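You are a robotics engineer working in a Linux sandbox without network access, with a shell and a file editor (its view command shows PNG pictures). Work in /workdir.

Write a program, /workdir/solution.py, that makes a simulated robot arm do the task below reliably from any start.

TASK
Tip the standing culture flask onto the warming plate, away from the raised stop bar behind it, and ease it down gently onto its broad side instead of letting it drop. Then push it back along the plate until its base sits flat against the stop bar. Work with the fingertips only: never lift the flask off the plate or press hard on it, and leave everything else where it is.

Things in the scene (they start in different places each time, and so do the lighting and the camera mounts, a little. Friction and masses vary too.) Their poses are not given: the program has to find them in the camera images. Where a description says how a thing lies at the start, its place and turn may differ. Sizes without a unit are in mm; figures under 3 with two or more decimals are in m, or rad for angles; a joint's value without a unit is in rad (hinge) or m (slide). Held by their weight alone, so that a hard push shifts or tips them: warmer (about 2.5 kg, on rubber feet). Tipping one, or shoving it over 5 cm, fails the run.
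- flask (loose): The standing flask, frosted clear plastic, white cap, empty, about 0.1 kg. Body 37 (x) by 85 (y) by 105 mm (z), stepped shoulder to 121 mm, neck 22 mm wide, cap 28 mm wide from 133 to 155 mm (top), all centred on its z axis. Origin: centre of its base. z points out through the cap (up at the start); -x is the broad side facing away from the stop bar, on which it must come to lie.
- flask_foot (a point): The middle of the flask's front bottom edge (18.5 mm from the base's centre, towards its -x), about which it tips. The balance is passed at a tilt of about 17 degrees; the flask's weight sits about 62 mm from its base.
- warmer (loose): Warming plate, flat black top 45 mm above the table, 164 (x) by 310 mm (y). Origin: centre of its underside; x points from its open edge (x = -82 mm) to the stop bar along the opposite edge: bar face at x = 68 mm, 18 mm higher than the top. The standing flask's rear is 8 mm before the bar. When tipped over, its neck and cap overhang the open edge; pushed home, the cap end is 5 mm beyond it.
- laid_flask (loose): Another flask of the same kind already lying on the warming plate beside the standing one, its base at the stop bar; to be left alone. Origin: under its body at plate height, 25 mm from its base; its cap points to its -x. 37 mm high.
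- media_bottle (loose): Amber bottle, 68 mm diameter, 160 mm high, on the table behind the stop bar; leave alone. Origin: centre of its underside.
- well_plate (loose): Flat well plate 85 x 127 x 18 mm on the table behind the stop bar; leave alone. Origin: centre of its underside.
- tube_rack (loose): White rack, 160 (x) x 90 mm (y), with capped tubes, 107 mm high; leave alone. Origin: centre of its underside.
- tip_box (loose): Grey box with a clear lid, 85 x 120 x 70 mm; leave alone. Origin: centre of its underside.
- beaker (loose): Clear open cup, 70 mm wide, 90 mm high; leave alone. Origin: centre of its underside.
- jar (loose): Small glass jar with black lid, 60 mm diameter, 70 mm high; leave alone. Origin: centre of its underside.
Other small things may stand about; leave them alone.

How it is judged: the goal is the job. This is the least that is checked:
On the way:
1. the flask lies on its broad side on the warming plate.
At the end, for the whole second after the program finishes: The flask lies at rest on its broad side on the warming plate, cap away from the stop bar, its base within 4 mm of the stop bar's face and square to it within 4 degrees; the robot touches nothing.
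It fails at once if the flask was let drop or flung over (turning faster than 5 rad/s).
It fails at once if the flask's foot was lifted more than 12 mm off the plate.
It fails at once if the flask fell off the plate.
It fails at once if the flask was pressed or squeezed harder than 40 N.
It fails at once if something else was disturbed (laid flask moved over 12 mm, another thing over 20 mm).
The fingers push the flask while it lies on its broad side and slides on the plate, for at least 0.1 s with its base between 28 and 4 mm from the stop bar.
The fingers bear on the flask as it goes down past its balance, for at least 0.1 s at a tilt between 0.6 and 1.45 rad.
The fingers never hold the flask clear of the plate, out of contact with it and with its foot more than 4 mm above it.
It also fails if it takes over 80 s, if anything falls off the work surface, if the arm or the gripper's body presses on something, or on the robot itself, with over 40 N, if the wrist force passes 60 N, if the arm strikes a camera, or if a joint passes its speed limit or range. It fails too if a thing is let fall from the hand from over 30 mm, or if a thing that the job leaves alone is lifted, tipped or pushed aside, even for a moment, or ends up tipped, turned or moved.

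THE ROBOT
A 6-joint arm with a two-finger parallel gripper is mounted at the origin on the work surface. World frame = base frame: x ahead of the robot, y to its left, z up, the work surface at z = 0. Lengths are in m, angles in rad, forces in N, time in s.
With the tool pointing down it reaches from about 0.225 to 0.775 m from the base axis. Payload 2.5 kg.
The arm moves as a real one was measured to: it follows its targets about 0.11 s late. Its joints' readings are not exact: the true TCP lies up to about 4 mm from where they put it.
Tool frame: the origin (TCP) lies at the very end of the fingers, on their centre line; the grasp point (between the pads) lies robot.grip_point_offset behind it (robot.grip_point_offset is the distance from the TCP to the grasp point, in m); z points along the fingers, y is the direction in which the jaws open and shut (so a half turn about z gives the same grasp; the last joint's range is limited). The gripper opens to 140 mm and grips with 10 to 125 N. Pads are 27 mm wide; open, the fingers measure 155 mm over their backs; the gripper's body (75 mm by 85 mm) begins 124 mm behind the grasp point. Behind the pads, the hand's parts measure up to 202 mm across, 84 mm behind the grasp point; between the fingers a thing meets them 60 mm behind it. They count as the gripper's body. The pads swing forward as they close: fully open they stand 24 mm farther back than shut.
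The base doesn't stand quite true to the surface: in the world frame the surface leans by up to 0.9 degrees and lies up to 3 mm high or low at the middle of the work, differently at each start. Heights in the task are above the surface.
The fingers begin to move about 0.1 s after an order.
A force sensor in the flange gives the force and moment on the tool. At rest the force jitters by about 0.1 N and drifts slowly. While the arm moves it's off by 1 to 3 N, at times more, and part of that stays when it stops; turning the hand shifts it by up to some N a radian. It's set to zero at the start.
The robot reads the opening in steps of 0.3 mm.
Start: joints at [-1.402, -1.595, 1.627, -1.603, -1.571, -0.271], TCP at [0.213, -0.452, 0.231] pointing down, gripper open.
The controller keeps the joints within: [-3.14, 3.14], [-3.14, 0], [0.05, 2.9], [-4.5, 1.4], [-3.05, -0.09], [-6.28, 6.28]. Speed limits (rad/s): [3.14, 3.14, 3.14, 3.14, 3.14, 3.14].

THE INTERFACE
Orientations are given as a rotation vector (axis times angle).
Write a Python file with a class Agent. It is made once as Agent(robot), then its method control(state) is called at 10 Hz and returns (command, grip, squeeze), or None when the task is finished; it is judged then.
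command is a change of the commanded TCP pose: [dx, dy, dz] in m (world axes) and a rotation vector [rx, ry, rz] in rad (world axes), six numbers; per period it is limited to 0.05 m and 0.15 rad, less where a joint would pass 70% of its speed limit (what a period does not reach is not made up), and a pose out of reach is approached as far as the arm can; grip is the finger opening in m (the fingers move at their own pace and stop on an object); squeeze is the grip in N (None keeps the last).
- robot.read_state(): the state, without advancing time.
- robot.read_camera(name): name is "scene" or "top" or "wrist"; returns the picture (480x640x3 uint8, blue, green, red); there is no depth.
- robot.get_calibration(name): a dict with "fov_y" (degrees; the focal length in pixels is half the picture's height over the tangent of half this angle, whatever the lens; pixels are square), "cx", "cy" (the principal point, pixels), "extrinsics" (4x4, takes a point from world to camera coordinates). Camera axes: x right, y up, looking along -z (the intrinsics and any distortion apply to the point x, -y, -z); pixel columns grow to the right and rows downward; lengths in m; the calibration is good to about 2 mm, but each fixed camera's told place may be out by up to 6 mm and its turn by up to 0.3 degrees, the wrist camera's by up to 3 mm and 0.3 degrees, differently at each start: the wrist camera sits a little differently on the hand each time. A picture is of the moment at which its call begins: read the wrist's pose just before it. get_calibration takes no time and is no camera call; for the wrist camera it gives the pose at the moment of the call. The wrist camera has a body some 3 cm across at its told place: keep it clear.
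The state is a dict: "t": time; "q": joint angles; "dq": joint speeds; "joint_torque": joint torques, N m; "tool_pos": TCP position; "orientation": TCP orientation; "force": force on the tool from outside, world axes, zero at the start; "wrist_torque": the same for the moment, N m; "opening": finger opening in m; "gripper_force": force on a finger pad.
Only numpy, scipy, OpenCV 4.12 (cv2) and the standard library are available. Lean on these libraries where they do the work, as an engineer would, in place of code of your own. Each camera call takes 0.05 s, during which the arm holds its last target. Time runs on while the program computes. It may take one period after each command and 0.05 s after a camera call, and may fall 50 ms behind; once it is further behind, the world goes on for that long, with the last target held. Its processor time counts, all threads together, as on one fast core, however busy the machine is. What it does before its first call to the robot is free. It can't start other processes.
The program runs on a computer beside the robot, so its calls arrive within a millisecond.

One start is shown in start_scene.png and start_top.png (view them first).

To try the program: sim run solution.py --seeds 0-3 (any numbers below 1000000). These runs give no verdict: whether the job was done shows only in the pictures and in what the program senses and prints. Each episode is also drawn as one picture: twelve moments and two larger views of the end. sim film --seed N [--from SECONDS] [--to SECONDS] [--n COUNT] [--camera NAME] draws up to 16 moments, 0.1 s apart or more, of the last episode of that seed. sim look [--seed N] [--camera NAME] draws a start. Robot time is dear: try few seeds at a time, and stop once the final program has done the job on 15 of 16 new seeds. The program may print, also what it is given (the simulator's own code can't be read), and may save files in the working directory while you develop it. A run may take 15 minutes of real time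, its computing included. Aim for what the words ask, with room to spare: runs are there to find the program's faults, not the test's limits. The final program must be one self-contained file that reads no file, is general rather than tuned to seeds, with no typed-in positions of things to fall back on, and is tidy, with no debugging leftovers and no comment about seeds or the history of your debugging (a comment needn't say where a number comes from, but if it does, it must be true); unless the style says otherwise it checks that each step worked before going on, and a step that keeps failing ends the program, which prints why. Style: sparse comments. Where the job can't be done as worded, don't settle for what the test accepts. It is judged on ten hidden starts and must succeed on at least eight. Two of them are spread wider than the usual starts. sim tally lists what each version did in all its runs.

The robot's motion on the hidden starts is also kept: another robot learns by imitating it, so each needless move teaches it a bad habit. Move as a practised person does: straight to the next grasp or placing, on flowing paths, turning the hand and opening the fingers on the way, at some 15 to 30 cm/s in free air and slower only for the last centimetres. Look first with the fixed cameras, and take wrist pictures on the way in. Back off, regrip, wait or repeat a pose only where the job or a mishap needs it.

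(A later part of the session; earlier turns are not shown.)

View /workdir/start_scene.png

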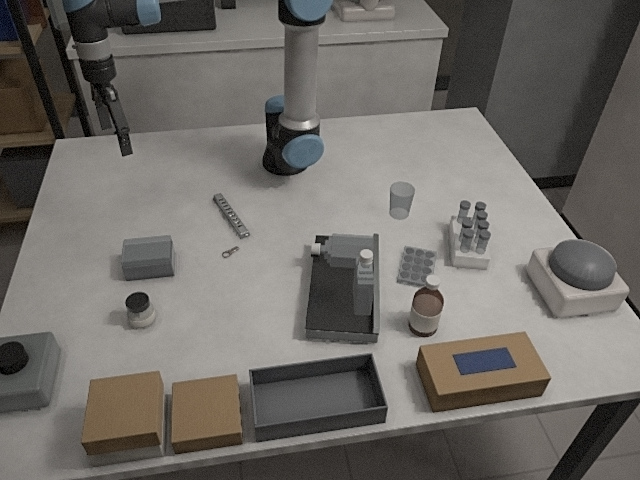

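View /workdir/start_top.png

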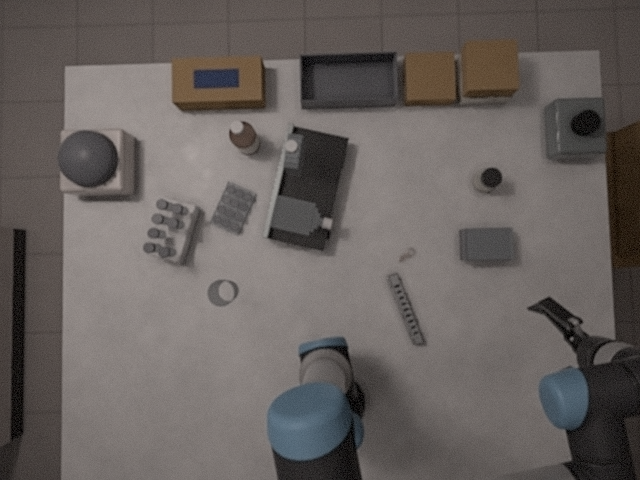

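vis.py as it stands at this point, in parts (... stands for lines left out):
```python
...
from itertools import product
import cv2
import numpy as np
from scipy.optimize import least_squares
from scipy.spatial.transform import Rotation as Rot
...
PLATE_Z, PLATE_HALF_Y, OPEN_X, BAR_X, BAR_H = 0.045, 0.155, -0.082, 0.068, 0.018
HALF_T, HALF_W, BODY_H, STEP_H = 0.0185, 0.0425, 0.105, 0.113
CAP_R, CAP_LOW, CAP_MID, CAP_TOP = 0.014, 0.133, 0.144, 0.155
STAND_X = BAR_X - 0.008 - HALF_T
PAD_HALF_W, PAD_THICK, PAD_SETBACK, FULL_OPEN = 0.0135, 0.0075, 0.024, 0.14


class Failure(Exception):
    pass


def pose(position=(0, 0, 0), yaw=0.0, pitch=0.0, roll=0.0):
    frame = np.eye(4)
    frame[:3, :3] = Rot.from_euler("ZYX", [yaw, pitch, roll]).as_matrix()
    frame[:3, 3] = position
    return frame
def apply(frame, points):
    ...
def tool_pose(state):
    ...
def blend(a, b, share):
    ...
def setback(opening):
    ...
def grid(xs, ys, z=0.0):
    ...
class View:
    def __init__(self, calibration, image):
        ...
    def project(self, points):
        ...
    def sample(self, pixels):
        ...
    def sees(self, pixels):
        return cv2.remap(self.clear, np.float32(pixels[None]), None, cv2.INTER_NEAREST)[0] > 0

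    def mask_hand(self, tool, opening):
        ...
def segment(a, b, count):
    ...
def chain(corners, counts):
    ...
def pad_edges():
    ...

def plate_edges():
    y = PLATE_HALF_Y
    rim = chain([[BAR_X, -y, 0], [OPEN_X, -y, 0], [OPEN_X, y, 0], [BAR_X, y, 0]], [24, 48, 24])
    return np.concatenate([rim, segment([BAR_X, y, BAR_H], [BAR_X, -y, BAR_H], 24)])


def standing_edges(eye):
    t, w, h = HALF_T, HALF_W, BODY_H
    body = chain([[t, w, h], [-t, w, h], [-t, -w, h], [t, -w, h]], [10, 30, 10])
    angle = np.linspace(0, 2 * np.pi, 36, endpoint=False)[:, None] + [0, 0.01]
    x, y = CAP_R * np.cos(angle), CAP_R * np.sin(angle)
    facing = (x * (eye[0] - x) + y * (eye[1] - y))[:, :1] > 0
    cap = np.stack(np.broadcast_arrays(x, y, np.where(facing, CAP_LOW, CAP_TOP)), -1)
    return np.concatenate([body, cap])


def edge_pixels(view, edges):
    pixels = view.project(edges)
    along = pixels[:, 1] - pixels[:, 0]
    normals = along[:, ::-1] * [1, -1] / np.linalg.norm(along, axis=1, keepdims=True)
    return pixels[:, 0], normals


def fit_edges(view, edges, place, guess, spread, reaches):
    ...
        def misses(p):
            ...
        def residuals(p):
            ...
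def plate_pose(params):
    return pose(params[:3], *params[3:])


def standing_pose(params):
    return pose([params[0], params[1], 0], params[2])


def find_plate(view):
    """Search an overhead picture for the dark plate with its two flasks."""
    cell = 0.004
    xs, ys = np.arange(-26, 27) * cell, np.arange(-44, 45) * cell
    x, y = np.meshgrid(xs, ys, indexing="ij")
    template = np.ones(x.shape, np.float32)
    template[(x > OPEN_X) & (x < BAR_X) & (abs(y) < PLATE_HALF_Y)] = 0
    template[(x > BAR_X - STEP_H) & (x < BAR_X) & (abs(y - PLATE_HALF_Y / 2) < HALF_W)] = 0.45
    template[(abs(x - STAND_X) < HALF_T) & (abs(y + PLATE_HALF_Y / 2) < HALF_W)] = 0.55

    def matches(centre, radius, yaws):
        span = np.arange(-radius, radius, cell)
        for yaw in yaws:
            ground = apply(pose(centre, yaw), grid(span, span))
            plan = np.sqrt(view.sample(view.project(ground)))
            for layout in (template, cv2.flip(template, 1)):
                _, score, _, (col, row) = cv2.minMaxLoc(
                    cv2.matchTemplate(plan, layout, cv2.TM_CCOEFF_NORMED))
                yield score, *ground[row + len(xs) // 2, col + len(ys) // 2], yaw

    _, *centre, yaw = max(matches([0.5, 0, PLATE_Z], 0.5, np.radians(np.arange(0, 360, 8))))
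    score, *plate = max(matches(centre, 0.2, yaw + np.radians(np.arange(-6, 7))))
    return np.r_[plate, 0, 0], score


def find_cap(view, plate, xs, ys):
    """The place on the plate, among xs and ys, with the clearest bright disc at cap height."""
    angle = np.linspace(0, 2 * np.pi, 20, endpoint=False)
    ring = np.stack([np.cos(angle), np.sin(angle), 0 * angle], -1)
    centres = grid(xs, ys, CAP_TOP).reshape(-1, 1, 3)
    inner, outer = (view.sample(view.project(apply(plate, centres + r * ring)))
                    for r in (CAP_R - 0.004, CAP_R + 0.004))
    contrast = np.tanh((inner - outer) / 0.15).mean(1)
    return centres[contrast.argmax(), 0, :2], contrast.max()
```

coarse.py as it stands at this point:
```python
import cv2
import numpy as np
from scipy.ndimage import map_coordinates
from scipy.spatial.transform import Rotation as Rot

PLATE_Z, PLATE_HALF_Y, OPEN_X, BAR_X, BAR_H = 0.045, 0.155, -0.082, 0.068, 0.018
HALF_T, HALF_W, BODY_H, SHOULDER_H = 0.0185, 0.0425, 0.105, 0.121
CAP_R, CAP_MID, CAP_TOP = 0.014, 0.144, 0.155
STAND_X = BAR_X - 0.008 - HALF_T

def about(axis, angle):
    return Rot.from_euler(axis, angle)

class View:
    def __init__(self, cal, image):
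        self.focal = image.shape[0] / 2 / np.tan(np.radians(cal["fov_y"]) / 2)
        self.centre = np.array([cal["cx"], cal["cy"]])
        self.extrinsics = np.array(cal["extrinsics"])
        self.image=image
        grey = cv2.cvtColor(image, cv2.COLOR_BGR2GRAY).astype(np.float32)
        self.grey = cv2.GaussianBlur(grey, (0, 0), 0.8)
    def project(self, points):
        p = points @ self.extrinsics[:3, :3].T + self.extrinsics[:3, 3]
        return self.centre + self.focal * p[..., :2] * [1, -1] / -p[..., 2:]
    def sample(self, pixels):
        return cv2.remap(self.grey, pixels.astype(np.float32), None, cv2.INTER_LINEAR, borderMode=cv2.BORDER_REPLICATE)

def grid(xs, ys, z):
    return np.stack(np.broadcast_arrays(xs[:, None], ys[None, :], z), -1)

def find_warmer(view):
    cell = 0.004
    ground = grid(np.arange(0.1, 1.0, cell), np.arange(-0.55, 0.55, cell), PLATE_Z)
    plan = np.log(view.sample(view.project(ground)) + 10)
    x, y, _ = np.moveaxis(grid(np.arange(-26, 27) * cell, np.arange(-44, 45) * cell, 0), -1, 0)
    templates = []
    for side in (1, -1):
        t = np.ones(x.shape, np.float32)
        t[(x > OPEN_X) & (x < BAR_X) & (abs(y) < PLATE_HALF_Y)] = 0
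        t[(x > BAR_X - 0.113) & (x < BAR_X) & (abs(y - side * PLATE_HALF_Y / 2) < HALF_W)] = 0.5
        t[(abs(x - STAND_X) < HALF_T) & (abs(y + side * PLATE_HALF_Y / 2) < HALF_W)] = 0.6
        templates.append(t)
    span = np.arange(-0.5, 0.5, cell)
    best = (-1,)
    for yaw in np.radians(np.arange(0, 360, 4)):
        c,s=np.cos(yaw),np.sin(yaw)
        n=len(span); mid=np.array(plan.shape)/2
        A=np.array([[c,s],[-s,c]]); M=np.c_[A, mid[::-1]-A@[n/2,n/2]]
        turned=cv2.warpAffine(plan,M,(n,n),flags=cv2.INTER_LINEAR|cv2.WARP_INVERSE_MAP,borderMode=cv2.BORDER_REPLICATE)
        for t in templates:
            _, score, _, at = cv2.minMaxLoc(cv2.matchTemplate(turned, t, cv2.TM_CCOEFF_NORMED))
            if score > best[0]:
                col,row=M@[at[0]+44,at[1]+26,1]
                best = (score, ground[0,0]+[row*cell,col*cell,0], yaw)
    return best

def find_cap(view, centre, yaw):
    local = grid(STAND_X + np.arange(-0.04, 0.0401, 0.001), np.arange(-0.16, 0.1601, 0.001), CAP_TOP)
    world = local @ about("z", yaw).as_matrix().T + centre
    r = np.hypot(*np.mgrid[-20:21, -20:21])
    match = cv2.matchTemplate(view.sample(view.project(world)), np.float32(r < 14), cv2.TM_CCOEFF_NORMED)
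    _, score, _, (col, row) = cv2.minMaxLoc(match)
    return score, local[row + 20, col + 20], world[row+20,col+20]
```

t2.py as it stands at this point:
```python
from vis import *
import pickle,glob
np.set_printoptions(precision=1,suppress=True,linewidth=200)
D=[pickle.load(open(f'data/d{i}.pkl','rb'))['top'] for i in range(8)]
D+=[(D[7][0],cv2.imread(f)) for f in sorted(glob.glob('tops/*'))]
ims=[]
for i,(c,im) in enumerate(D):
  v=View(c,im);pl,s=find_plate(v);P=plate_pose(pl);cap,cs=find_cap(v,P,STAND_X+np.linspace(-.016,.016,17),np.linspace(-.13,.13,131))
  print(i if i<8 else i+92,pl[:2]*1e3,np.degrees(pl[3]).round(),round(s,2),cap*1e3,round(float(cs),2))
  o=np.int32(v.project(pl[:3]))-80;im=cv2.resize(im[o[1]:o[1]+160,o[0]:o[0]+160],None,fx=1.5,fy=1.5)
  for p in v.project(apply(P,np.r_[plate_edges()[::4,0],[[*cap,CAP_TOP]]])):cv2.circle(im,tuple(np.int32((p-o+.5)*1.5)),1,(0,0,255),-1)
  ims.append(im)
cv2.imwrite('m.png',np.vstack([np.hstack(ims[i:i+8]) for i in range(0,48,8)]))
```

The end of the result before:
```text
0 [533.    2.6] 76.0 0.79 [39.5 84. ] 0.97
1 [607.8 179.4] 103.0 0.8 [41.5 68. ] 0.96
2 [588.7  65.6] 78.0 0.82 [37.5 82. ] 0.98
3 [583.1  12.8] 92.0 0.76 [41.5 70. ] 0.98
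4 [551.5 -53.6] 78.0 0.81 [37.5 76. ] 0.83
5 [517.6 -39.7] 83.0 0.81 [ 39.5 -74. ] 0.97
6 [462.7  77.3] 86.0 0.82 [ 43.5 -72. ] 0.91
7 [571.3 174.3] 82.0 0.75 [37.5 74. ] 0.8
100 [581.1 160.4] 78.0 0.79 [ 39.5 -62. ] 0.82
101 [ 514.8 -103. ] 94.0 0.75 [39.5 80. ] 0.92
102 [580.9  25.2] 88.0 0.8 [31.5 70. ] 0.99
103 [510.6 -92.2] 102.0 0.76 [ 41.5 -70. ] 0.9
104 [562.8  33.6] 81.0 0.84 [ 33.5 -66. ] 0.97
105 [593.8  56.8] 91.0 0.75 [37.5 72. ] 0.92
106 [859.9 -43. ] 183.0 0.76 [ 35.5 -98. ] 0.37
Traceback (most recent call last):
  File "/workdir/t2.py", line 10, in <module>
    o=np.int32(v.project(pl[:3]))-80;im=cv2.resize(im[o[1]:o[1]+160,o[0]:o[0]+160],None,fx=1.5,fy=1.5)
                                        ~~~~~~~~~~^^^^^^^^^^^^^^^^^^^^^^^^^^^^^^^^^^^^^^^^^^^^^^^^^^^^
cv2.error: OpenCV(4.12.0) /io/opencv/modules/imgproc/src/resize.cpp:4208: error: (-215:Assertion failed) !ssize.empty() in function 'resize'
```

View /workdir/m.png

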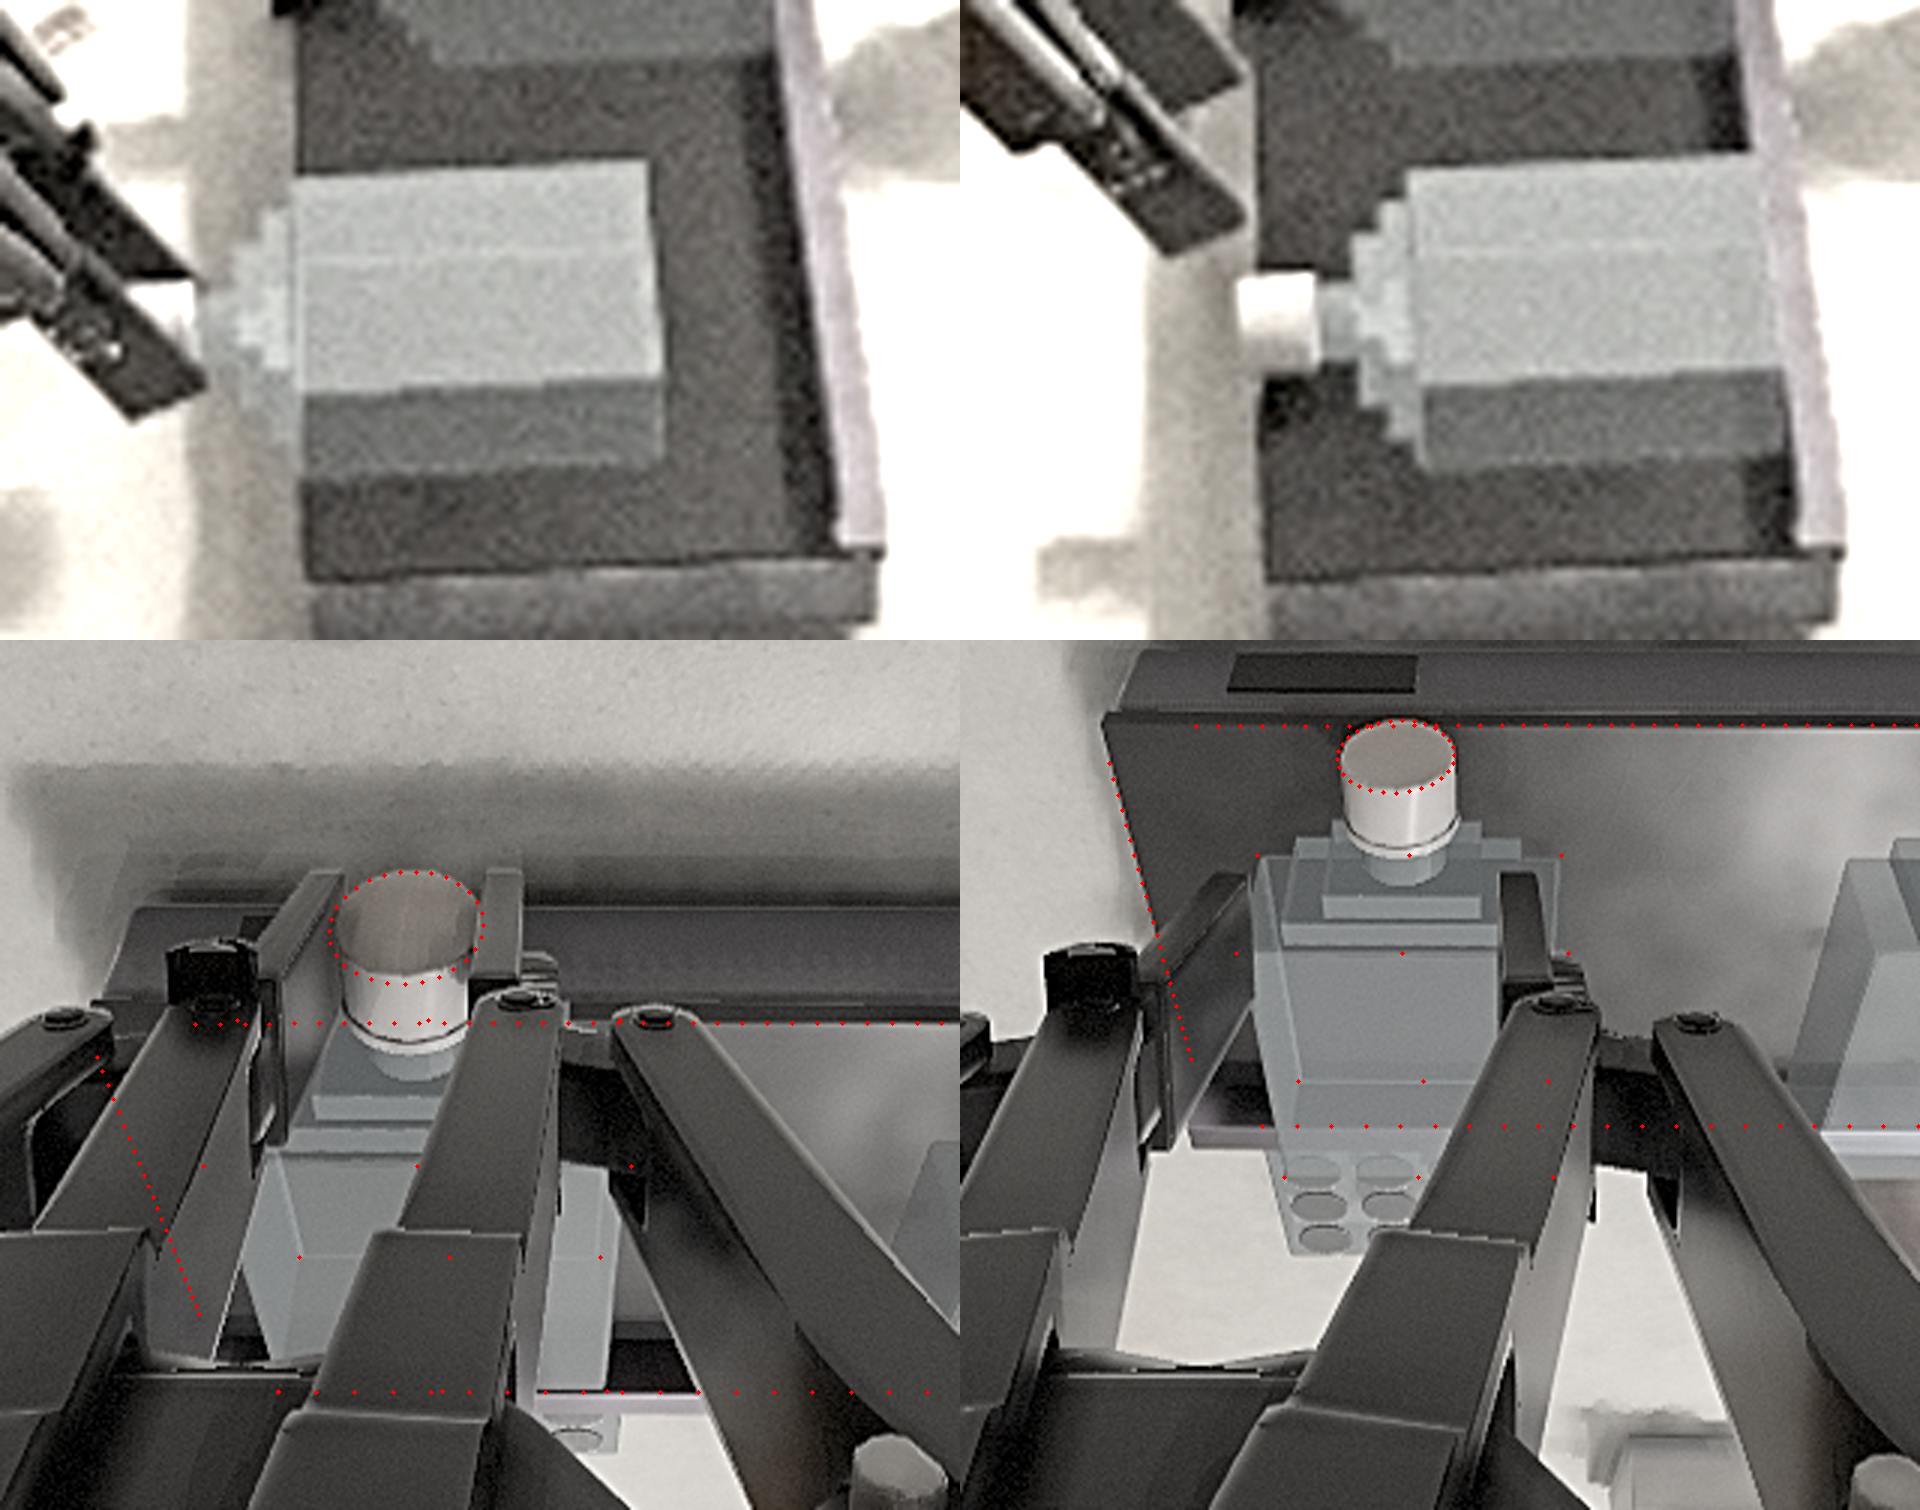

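```bash
cd /workdir; python3 - <<'E'
s=open('vis.py').read()
a=s.index("def find_plate");b=s.index("def find_cap")
s=s[:a]+'''def match_plate(view, centre, radius, yaws):
    """For each yaw, the best match in an overhead picture of a dark plate bearing two flasks."""
    cell = 0.004
    xs, ys = np.arange(-26, 27) * cell, np.arange(-44, 45) * cell
    x, y = np.meshgrid(xs, ys, indexing="ij")
    template = np.ones(x.shape, np.float32)
    template[(x > OPEN_X) & (x < BAR_X) & (abs(y) < PLATE_HALF_Y)] = 0
    template[(x > BAR_X - STEP_H) & (x < BAR_X) & (abs(y - PLATE_HALF_Y / 2) < HALF_W)] = 0.45
    template[(abs(x - STAND_X) < HALF_T) & (abs(y + PLATE_HALF_Y / 2) < HALF_W)] = 0.55
    span = np.arange(-radius, radius, cell)
    for yaw in yaws:
        ground = apply(pose(centre, yaw), grid(span, span))
        plan = np.sqrt(view.sample(view.project(ground)))
        places = ground[len(xs) // 2:-(len(xs) // 2), len(ys) // 2:-(len(ys) // 2)]
        in_reach = np.hypot(places[..., 0], places[..., 1]) < REACH
        for layout in (template, cv2.flip(template, 1)):
            scores = cv2.matchTemplate(plan, layout, cv2.TM_CCOEFF_NORMED) * in_reach
            _, score, _, (col, row) = cv2.minMaxLoc(scores)
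            yield score, *places[row, col], yaw


'''+s[b:]+'''

def find_warmer(view):
    """Plate and flask parameters from an overhead picture, or None."""
    rough = sorted(match_plate(view, [0.5, 0, PLATE_Z], 0.5, np.radians(np.arange(0, 360, 8))))
    finds = []
    while rough and len(finds) < 4:
        _, *centre, yaw = rough[-1]
        rough = [match for match in rough if np.cos(match[-1] - yaw) < 0.85]
        score, *plate = max(match_plate(view, centre, 0.2, yaw + np.radians(np.arange(-6, 7))))
        cap, contrast = find_cap(view, plate_pose(plate), STAND_X + np.linspace(-0.016, 0.016, 17),
                                 np.linspace(-0.13, 0.13, 131))
        finds.append((score + 0.3 * contrast, [*plate, 0, 0], [*cap, 0]))
    quality, plate, flask = max(finds)
    return (np.array(plate), np.array(flask)) if quality > 0.65 else None
'''
s=s.replace("\n\nclass Failure","REACH = 0.775\n\n\nclass Failure")
open('vis.py','w').write(s)
t=open('t2.py').read()
t=t.replace("from vis import *","exec(open('vis.py').read().replace('    quality, plate','    print(np.sort([f[0]*100 for f in finds])[::-1],end=\" \")\\n    quality, plate'))")
a=t.index("pl,s=find_plate");b=t.index("  o=np.int32")
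t=t[:a]+"pl,fl=find_warmer(v);P=plate_pose(pl);cap=fl[:2]\n  print(i if i<8 else i+92,pl[:2]*1e3,np.degrees(pl[3]).round(),cap*1e3)\n"+t[b:]
t=t.replace("o=np.int32(v.project(pl[:3]))-80","o=np.maximum(0,np.int32(v.project(pl[:3]))-80)")
open('t2.py','w').write(t)
E
python3 t2.py
```

View /workdir/m.png

```text
[108.7  98.1  73.1  65.2] 0 [533.    2.6] 76.0 [39.5 84. ]
[109.1 100.1  70.1  66.6] 1 [607.8 179.4] 103.0 [41.5 68. ]
[111.3 101.3  83.1  66.6] 2 [588.7  65.6] 78.0 [37.5 82. ]
[105.3  82.8  70.7  67.9] 3 [583.1  12.8] 92.0 [41.5 70. ]
[105.3  93.2  73.4  68. ] 4 [551.5 -53.6] 78.0 [37.5 76. ]
[110.5  87.7  85.7  74.1] 5 [517.6 -39.7] 83.0 [ 39.5 -74. ]
[109.1  91.5  80.5  65.9] 6 [462.7  77.3] 86.0 [ 43.5 -72. ]
[99.4 83.  73.8 69.9] 7 [571.3 174.3] 82.0 [37.5 74. ]
[104.   85.   66.   56.5] 100 [581.1 160.4] 78.0 [ 39.5 -62. ]
[102.9  89.1  59.9  57.5] 101 [ 514.8 -103. ] 94.0 [39.5 80. ]
[109.2  94.3  68.3  65.6] 102 [580.9  25.2] 88.0 [31.5 70. ]
[102.5  91.3  85.2  62.1] 103 [510.6 -92.2] 102.0 [ 41.5 -70. ]
[112.9  94.7  84.9  63.3] 104 [562.8  33.6] 81.0 [ 33.5 -66. ]
[102.7  95.2  72.6  67. ] 105 [593.8  56.8] 91.0 [37.5 72. ]
[108.3 101.2  88.3  57.2] 106 [587.5  -7.1] 92.0 [ 41.5 -76. ]
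[103.8  96.5  79.4  67. ] 107 [536.  40.] 98.0 [ 31.5 122. ]
[103.6  89.   66.5  65.8] 108 [566.1 -54.3] 86.0 [37.5 50. ]
[107.1  87.8  83.5  71.9] 109 [504.7 135.9] 85.0 [ 29.5 -80. ]
[112.7  91.5  69.8  67.3] 110 [528.3 123.1] 91.0 [ 35.5 -62. ]
[108.3  88.4  83.   70.4] 111 [508.8  69.3] 97.0 [ 29.5 -74. ]
[101.4  96.6  70.8  70.2] 112 [567.1 154.8] 75.0 [ 37.5 -74. ]
[97.3 92.4 76.1 63.1] 113 [554.6 -22.4] 95.0 [39.5 84. ]
[108.3  95.   73.4  69.3] 114 [484.1  -1.7] 97.0 [ 39.5 -62. ]
[110.2  90.2  66.1  63.4] 115 [577.6   2.9] 102.0 [39.5 82. ]
[109.6  87.7  67.1  64.1] 116 [571.8  42.6] 106.0 [37.5 94. ]
[108.1  91.3  76.1  70.4] 117 [532.3   6.9] 88.0 [33.5 80. ]
[98.  97.8 68.2 68.2] 118 [493.7 169.6] 265.0 [49.5 52. ]
[104.3  95.5  78.6  67.5] 119 [593.8 -20.6] 82.0 [ 39.5 -82. ]
[105.5  86.2  68.4  67.3] 120 [573.3 -84.8] 97.0 [ 35.5 -66. ]
[109.9  95.   70.7  67.7] 121 [563.9 -33.6] 95.0 [37.5 68. ]
[111.9 100.7  87.3  62.1] 122 [556.9 -90. ] 85.0 [ 39.5 -74. ]
[111.8  99.1  65.3  62.3] 123 [596.9 -94.3] 83.0 [35.5 84. ]
[113.   94.4  72.3  64.1] 124 [583.3  49. ] 99.0 [ 37.5 -58. ]
[108.6  82.5  70.7  64.3] 125 [561.7 -66.2] 85.0 [39.5 74. ]
[109.9  93.7  73.3  63. ] 126 [518.5  41.7] 105.0 [ 37.5 -78. ]
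[106.7  92.   66.1  63.8] 127 [541.7  14.5] 102.0 [ 33.5 -70. ]
[106.5  85.3  81.5  79.6] 128 [508.3 123.8] 89.0 [ 33.5 -62. ]
[96.6 83.9 60.6 56.4] 129 [564.  -91.2] 104.0 [35.5 76. ]
[107.1  97.5  74.6  65.1] 130 [572.6 -98.6] 88.0 [ 41.5 -70. ]
[107.8  89.9  79.2  70.7] 131 [540.6 -23.4] 81.0 [ 35.5 -56. ]
[107.8  98.3  84.8  70.1] 132 [574.7  47.5] 104.0 [ 37.5 -72. ]
[111.8  91.   90.8  67.6] 133 [481.8  58.4] 95.0 [39.5 80. ]
[112.5  97.6  86.   64.1] 134 [475.8  97. ] 100.0 [ 33.5 -62. ]
[106.7  91.2  90.3  63.6] 135 [593.1 122.1] 106.0 [ 35.5 -78. ]
[107.5  89.2  64.8  61.9] 136 [533.2  34.9] 89.0 [33.5 94. ]
[99.6 95.4 71.3 57.2] 137 [577.3  68.5] 96.0 [ 35.5 -98. ]
[105.6  94.   71.4  70.2] 138 [601.9 120.2] 105.0 [35.5 84. ]
[103.2  89.7  69.1  66.2] 139 [588.3 155. ] 78.0 [31.5 82. ]
```

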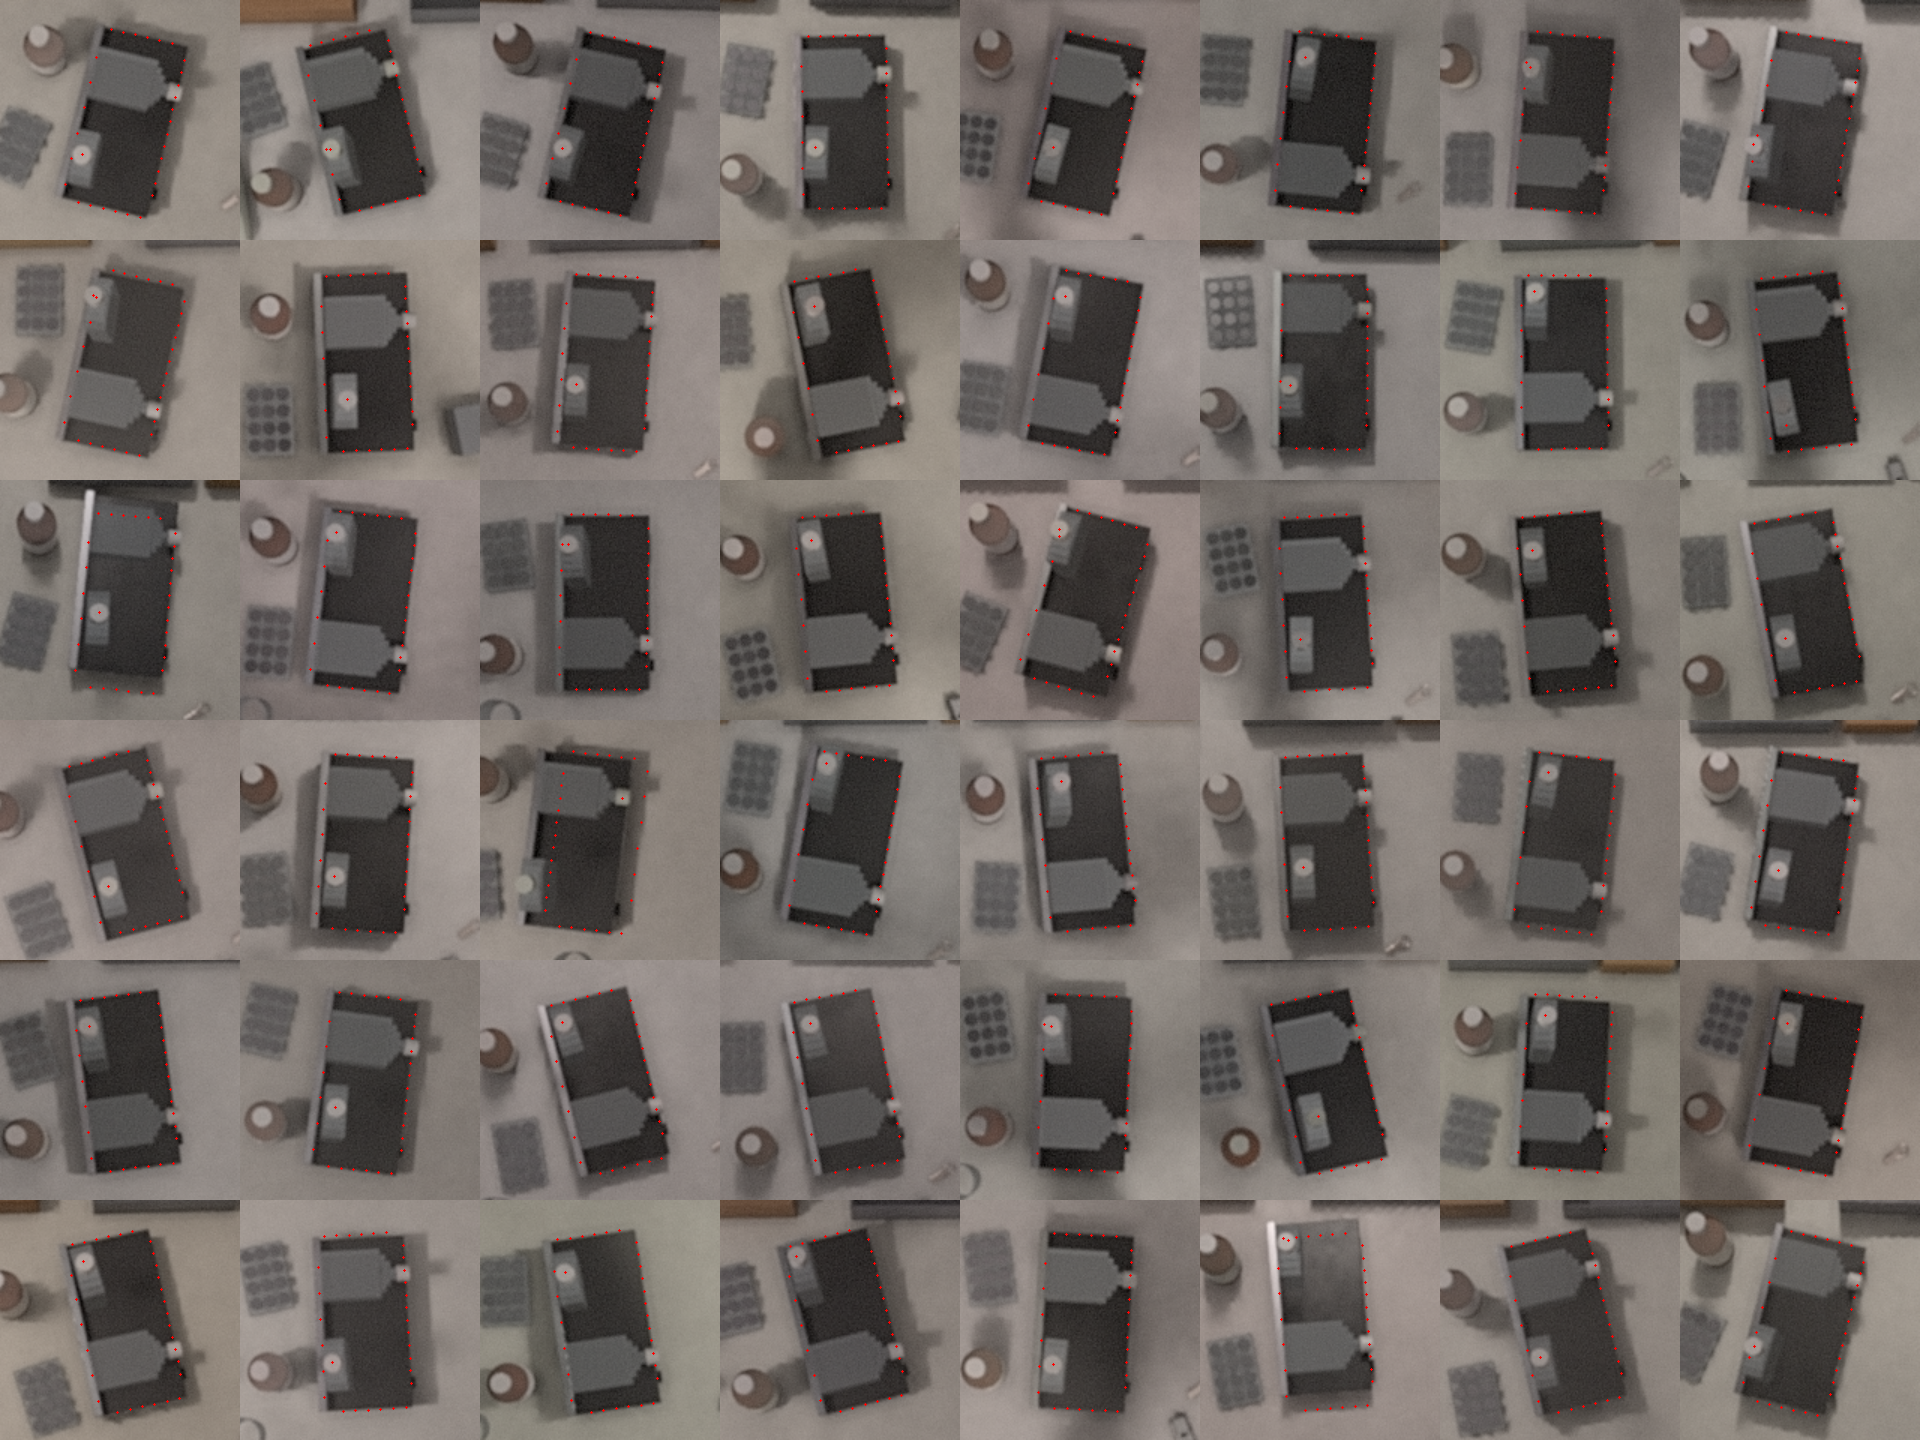

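```bash
cd /workdir; python3 - <<'E'
s=open('vis.py').read()
s=s[:s.index("def find_cap")]+'''def find_warmer(view):
    """Plate and standing-flask parameters from an overhead picture, and a score up to 1."""
    rough = sorted(match_plate(view))
    near, along = span(0.008, 0.002), span(PLATE_HALF_Y - HALF_W, 0.002)
    finds = []
    while rough and len(finds) < 4:
        _, *centre, yaw = rough[-1]
        rough = [match for match in rough if np.cos(match[-1] - yaw) < 0.85]
        rim, x, y, yaw = max((*slide(view, plate_edges(), pose(centre, turn), span(0.03, 0.003),
                                     span(0.045, 0.003)), turn)
                             for turn in yaw + np.radians(span(7.5, 1.5)))
        plate = [*apply(pose(centre, yaw), [x, y, 0]), yaw, 0, 0]
        frame = plate_pose(plate)
        laid, _, laid_y = slide(view, lying_edges(), frame, BAR_X + near, along)
        standing, x, y = slide(view, standing_edges(), frame, STAND_X + near,
                               along[abs(along - laid_y) > 2 * HALF_W])
        finds.append(((rim + laid + standing) / 3, plate, [x, y, 0]))
    score, plate, flask = max(finds)
    return np.array(plate), np.array(flask), score
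'''
s=s.replace("def match_plate(view, centre, radius, yaws):","def match_plate(view):")
s=s.replace('''    span = np.arange(-radius, radius, cell)
    for yaw in yaws:
        ground = apply(pose(centre, yaw), grid(span, span))
''','''    area = grid(span(0.5, cell), span(0.5, cell))
    for yaw in np.radians(np.arange(0, 360, 8)):
        ground = apply(pose([np.mean(REACH), 0, PLATE_Z], yaw), area)
''').replace("REACH = 0.775","REACH = (0.225, 0.775)").replace("< REACH\n","< REACH[1]\n")
s=s.replace('''    cell = 0.004
    xs, ys = np.arange(-26, 27) * cell, np.arange(-44, 45) * cell
''','''    cell = 0.006
    xs, ys = span(0.02 - OPEN_X, cell), span(0.02 + PLATE_HALF_Y, cell)
''')
s=s.replace("def grid(",'''def span(half, step):
    count = round(half / step)
    return np.arange(-count, count + 1) * step


def grid(''')
s=s.replace("def standing_edges(eye):","def standing_edges(eye=(0, 0)):")
s=s.replace("def edge_pixels",'''def lying_edges():
    w, top = HALF_W, 2 * HALF_T
    side = np.array([[0, w, top], [-BODY_H, w, top], [-BODY_H, 0.7 * w, top]])
    cap = [[-CAP_TOP, -CAP_R, HALF_T], [-CAP_LOW, -CAP_R, HALF_T],
           [-CAP_LOW, CAP_R, HALF_T], [-CAP_TOP, CAP_R, HALF_T]]
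    return np.concatenate([chain(side, [12, 4]), chain(side[::-1] * [1, -1, 1], [4, 12]),
                           chain(cap, [6, 6, 6])])


def edge_pixels''')
s=s.replace('''    along = pixels[:, 1] - pixels[:, 0]
    normals = along[:, ::-1] * [1, -1] / np.linalg.norm(along, axis=1, keepdims=True)
    return pixels[:, 0], normals
''','''    along = pixels[..., 1, :] - pixels[..., 0, :]
    normals = along[..., ::-1] * [1, -1] / np.linalg.norm(along, axis=-1, keepdims=True)
    return pixels[..., 0, :], normals


def slide(view, edges, frame, xs, ys):
    """The best contrast of the edges over shifts in the frame's plane, and that shift."""
    shifts = grid(xs, ys).reshape(-1, 1, 3)
    _, normals = edge_pixels(view, apply(frame, edges + shifts.mean(0)))
    pixels = view.project(apply(frame, edges[:, 0] + shifts))
    bright, dark = view.sample(pixels + 2 * normals), view.sample(pixels - 2 * normals)
    contrast = (np.tanh(10 * (bright - dark) / (bright + dark + 0.1)) * view.sees(pixels)).mean(1)
    return contrast.max(), *shifts[contrast.argmax(), 0, :2]
''')
s=s.replace("        return cv2.remap(self.clear, np.float32(pixels[None]), None, cv2.INTER_NEAREST)[0] > 0","        rows = np.array(pixels, np.float32, ndmin=3)\n        return cv2.remap(self.clear, rows, None, cv2.INTER_NEAREST).reshape(pixels.shape[:-1]) > 0")
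open('vis.py','w').write(s)
t=open('t2.py').read().replace("quality, plate","score, plate").replace("pl,fl=","pl,fl,_=")
open('t2.py','w').write(t)
E
for s in $(seq 140 179); do f=$(sim look --seed $s --camera top | awk '{print $2}'); cp $f tops/$s.png; done
sed -i 's/fx=1.5,fy=1.5/fx=1.1,fy=1.1/; s/\*1.5)),1/*1.1)),1/; s/ims\[i:i+8\]) for i in range(0,48,8)/ims[i:i+11]) for i in range(0,88,11)/' t2.py; time python3 t2.py
```

View /workdir/m.png

```text
[91.4 40.5 36.  32.5] 0 [533.6   0.3] 77.0 [43.5 86. ]
[87.4 38.6 30.3 27.5] 1 [603.5 180.2] 106.0 [41.5 62. ]
[92.6 46.5 45.5 35.8] 2 [587.4  63.8] 80.0 [41.5 78. ]
[94.  45.7 35.9 30.1] 3 [581.   14.8] 94.0 [41.5 66. ]
[90.4 44.2 37.6 34.1] 4 [551.4 -54.7] 78.0 [39.5 78. ]
[94.4 42.3 41.  36.5] 5 [517.4 -39.6] 84.0 [ 35.5 -76. ]
[88.3 39.7 31.  27.2] 6 [460.7  76.6] 86.0 [ 43.5 -72. ]
[84.1 38.2 37.3 23.1] 7 [572.7 170.3] 83.0 [41.5 76. ]
[80.9 38.9 19.4 15.8] 100 [577.5 163.2] 78.0 [ 37.5 -68. ]
[94.9 47.9 30.8 16.7] 101 [ 514.  -104.2] 95.0 [41.5 78. ]
[93.1 47.8 37.8 37.2] 102 [572.8  21.6] 86.0 [35.5 62. ]
[92.5 40.5 30.5 28.8] 103 [507.2 -91. ] 104.0 [ 37.5 -74. ]
[92.4 46.5 41.9 35.4] 104 [563.8  34.6] 83.0 [ 33.5 -68. ]
[90.3 47.2 36.  32.6] 105 [594.6  56.5] 92.0 [39.5 70. ]
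[88.  49.9 34.2 13.4] 106 [585.3  -6.1] 93.0 [ 37.5 -78. ]
[87.8 46.  33.5 22.2] 107 [535.   39.7] 99.0 [37.5 84. ]
[43.7 32.7 28.2 21.4] 108 [561.1 -56. ] 85.0 [  41.5 -106. ]
[89.1 42.8 27.3  7.9] 109 [507.6 131.7] 85.0 [ 33.5 -76. ]
[91.9 45.6 29.1 25.6] 110 [525.2 119. ] 92.0 [ 35.5 -68. ]
[88.6 41.3 36.9 24.1] 111 [511.   67.5] 98.0 [ 33.5 -72. ]
[60.2 46.4 29.8 26.1] 112 [560.5 128.4] 78.0 [ 45.5 -74. ]
[89.6 40.  28.2 27.9] 113 [553.5 -21.5] 96.0 [39.5 82. ]
[96.8 41.9 33.9 30. ] 114 [479.1  -2.3] 98.0 [ 39.5 -68. ]
[94.  44.1 39.  26.7] 115 [576.5   3.7] 103.0 [39.5 80. ]
[90.2 40.7 35.8 14.7] 116 [569.6  42.1] 107.0 [39.5 90. ]
[94.7 47.  27.6 24.5] 117 [530.2   4.9] 88.0 [35.5 78. ]
[82.9 40.6 31.6 22.9] 118 [495.4 213.3] 88.0 [43.5 92. ]
[85.8 42.8 37.2 12.6] 119 [596.8 -20. ] 83.0 [ 35.5 -78. ]
[92.1 48.6 17.9 17.7] 120 [572.1 -82.9] 96.0 [ 35.5 -66. ]
[94.1 42.5 36.  23.3] 121 [563.7 -32.5] 96.0 [37.5 66. ]
[90.4 44.5 39.3 33.8] 122 [560.3 -86.3] 85.0 [ 35.5 -68. ]
[95.8 43.5 31.6 24. ] 123 [598.8 -93.6] 83.0 [35.5 86. ]
[93.8 52.3 36.3 33.1] 124 [585.2  48.2] 101.0 [ 37.5 -60. ]
[94.3 39.9 29.5 20.4] 125 [560.9 -65. ] 85.0 [37.5 74. ]
[88.4 49.8 30.3 27.9] 126 [521.2  39.3] 106.0 [ 39.5 -74. ]
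[91.2 49.7 22.1 19.2] 127 [543.   13.7] 103.0 [ 35.5 -68. ]
[86.4 41.8 36.7 32.7] 128 [507.4 122.7] 91.0 [ 33.5 -64. ]
[88.6 47.6 22.5 11.1] 129 [563.2 -92.5] 106.0 [37.5 74. ]
[91.7 43.2 36.5 32.1] 130 [571.7 -95.6] 88.0 [ 37.5 -68. ]
[89.7 43.  38.1 29.3] 131 [541.2 -25.4] 83.0 [ 35.5 -58. ]
[94.  47.8 35.1 24.2] 132 [574.9  46.5] 106.0 [ 37.5 -70. ]
[91.1 39.7 32.4 23.6] 133 [478.8  58.1] 96.0 [39.5 78. ]
[92.9 45.1 31.3 30.1] 134 [473.   95.4] 103.0 [ 33.5 -66. ]
[83.6 44.9 34.7 19.8] 135 [595.8 123. ] 107.0 [ 35.5 -72. ]
[91.8 40.1 28.2 14. ] 136 [531.1  34.8] 89.0 [35.5 90. ]
[77.6 50.4 19.  18.8] 137 [604.1  71.3] 96.0 [ 41.5 -66. ]
[89.7 42.3 32.6 16.2] 138 [602.5 121.6] 107.0 [39.5 82. ]
[86.5 40.  26.4 25.1] 139 [590.6 151.5] 78.0 [37.5 84. ]
[90.5 44.2 38.5 31.9] 140 [503.9  91.2] 84.0 [ 33.5 -74. ]
[92.6 41.7 33.2 17.4] 141 [513.4  25.3] 84.0 [43.5 88. ]
[94.6 42.1 29.2 28.5] 142 [625.7 -83. ] 106.0 [ 39.5 -60. ]
[85.8 39.4 39.2 30.4] 143 [624.4 166.8] 99.0 [43.5 76. ]
[90.6 43.3 26.8 25.9] 144 [563.8 -35.7] 82.0 [35.5 74. ]
[88.5 43.9 20.8 20.6] 145 [566.9 108.8] 86.0 [41.5 88. ]
[90.7 42.2 33.4 28.6] 146 [514.5  74.5] 89.0 [35.5 64. ]
[83.1 47.  35.6 22.8] 147 [546.  134.6] 93.0 [ 37.5 -76. ]
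[90.7 42.4 31.  19.9] 148 [538.8 118.9] 99.0 [37.5 84. ]
[94.6 46.3 37.9 30.6] 149 [549.2 -10.1] 98.0 [37.5 72. ]
[83.7 40.6 40.  26.1] 150 [562.6 157. ] 86.0 [ 37.5 -66. ]
[89.5 45.8 41.  29.9] 151 [566.9 109.6] 96.0 [ 35.5 -70. ]
[93.9 58.3 33.8 28. ] 152 [597.9 -41.1] 95.0 [ 37.5 -64. ]
[93.2 45.8 14.8 14.4] 153 [545.1  30. ] 101.0 [35.5 70. ]
[94.9 49.  34.2 19.5] 154 [532.    9.6] 83.0 [33.5 70. ]
[92.4 45.5 35.1 31.9] 155 [588.9 130. ] 98.0 [37.5 74. ]
[93.9 46.4 38.4 24.2] 156 [ 475.9 -154.1] 82.0 [37.5 66. ]
[95.  47.2 34.4 33.1] 157 [529.3  13.3] 84.0 [33.5 82. ]
[90.5 39.4 32.4 22.9] 158 [495.   47.7] 96.0 [41.5 84. ]
[89.2 41.8 40.8 26.6] 159 [534.4 127.9] 86.0 [41.5 72. ]
[89.2 53.3 25.7 24.7] 160 [585.9  15.1] 95.0 [ 37.5 -70. ]
[88.9 42.2 38.9 27.2] 161 [569.7 189.6] 86.0 [37.5 80. ]
[92.8 42.9 35.1 33.9] 162 [491.2  83.5] 101.0 [ 37.5 -68. ]
[97.  44.4 28.1 17.6] 163 [628.8 -45.2] 103.0 [39.5 92. ]
[92.1 43.9 23.1 21. ] 164 [543.1  71.6] 83.0 [39.5 76. ]
[94.3 43.9 19.2 16.7] 165 [527.7  13.1] 104.0 [41.5 92. ]
[90.7 49.9 34.9 22. ] 166 [586.8  -9. ] 82.0 [ 41.5 -68. ]
[85.8 45.8 30.4 19.3] 167 [585.3 155.4] 83.0 [39.5 72. ]
[84.2 44.3 26.5 19. ] 168 [488.3 -39.9] 101.0 [39.5 70. ]
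[90.6 41.7 39.6 22.4] 169 [524.2  56.8] 98.0 [35.5 74. ]
[93.7 47.1 30.7 24.2] 170 [485.5  70.7] 107.0 [ 35.5 -62. ]
[84.6 41.7 30.3 29.7] 171 [567.1 117.7] 88.0 [39.5 82. ]
[87.9 37.6 35.2  5.6] 172 [435.1 119.3] 88.0 [ 41.5 -76. ]
[92.  41.9 22.  20. ] 173 [589.7  -9.1] 91.0 [33.5 88. ]
[92.2 41.7 40.1 22.4] 174 [520.2 -24.6] 91.0 [ 39.5 -72. ]
[87.  42.4 35.4 21.8] 175 [471.5 114.7] 80.0 [ 39.5 -76. ]
[94.4 49.7 29.9 26.5] 176 [529.9 -69.9] 103.0 [37.5 88. ]
[84.2 45.6 32.2 22.8] 177 [571.8  93.8] 92.0 [ 35.5 -76. ]
[94.1 47.7 38.7 34.1] 178 [511.1 -77.1] 99.0 [37.5 76. ]
[91.3 41.7 32.6 23.7] 179 [511.8  49.7] 80.0 [35.5 90. ]

real	1m4.114s
user	0m58.698s
sys	0m5.718s
```

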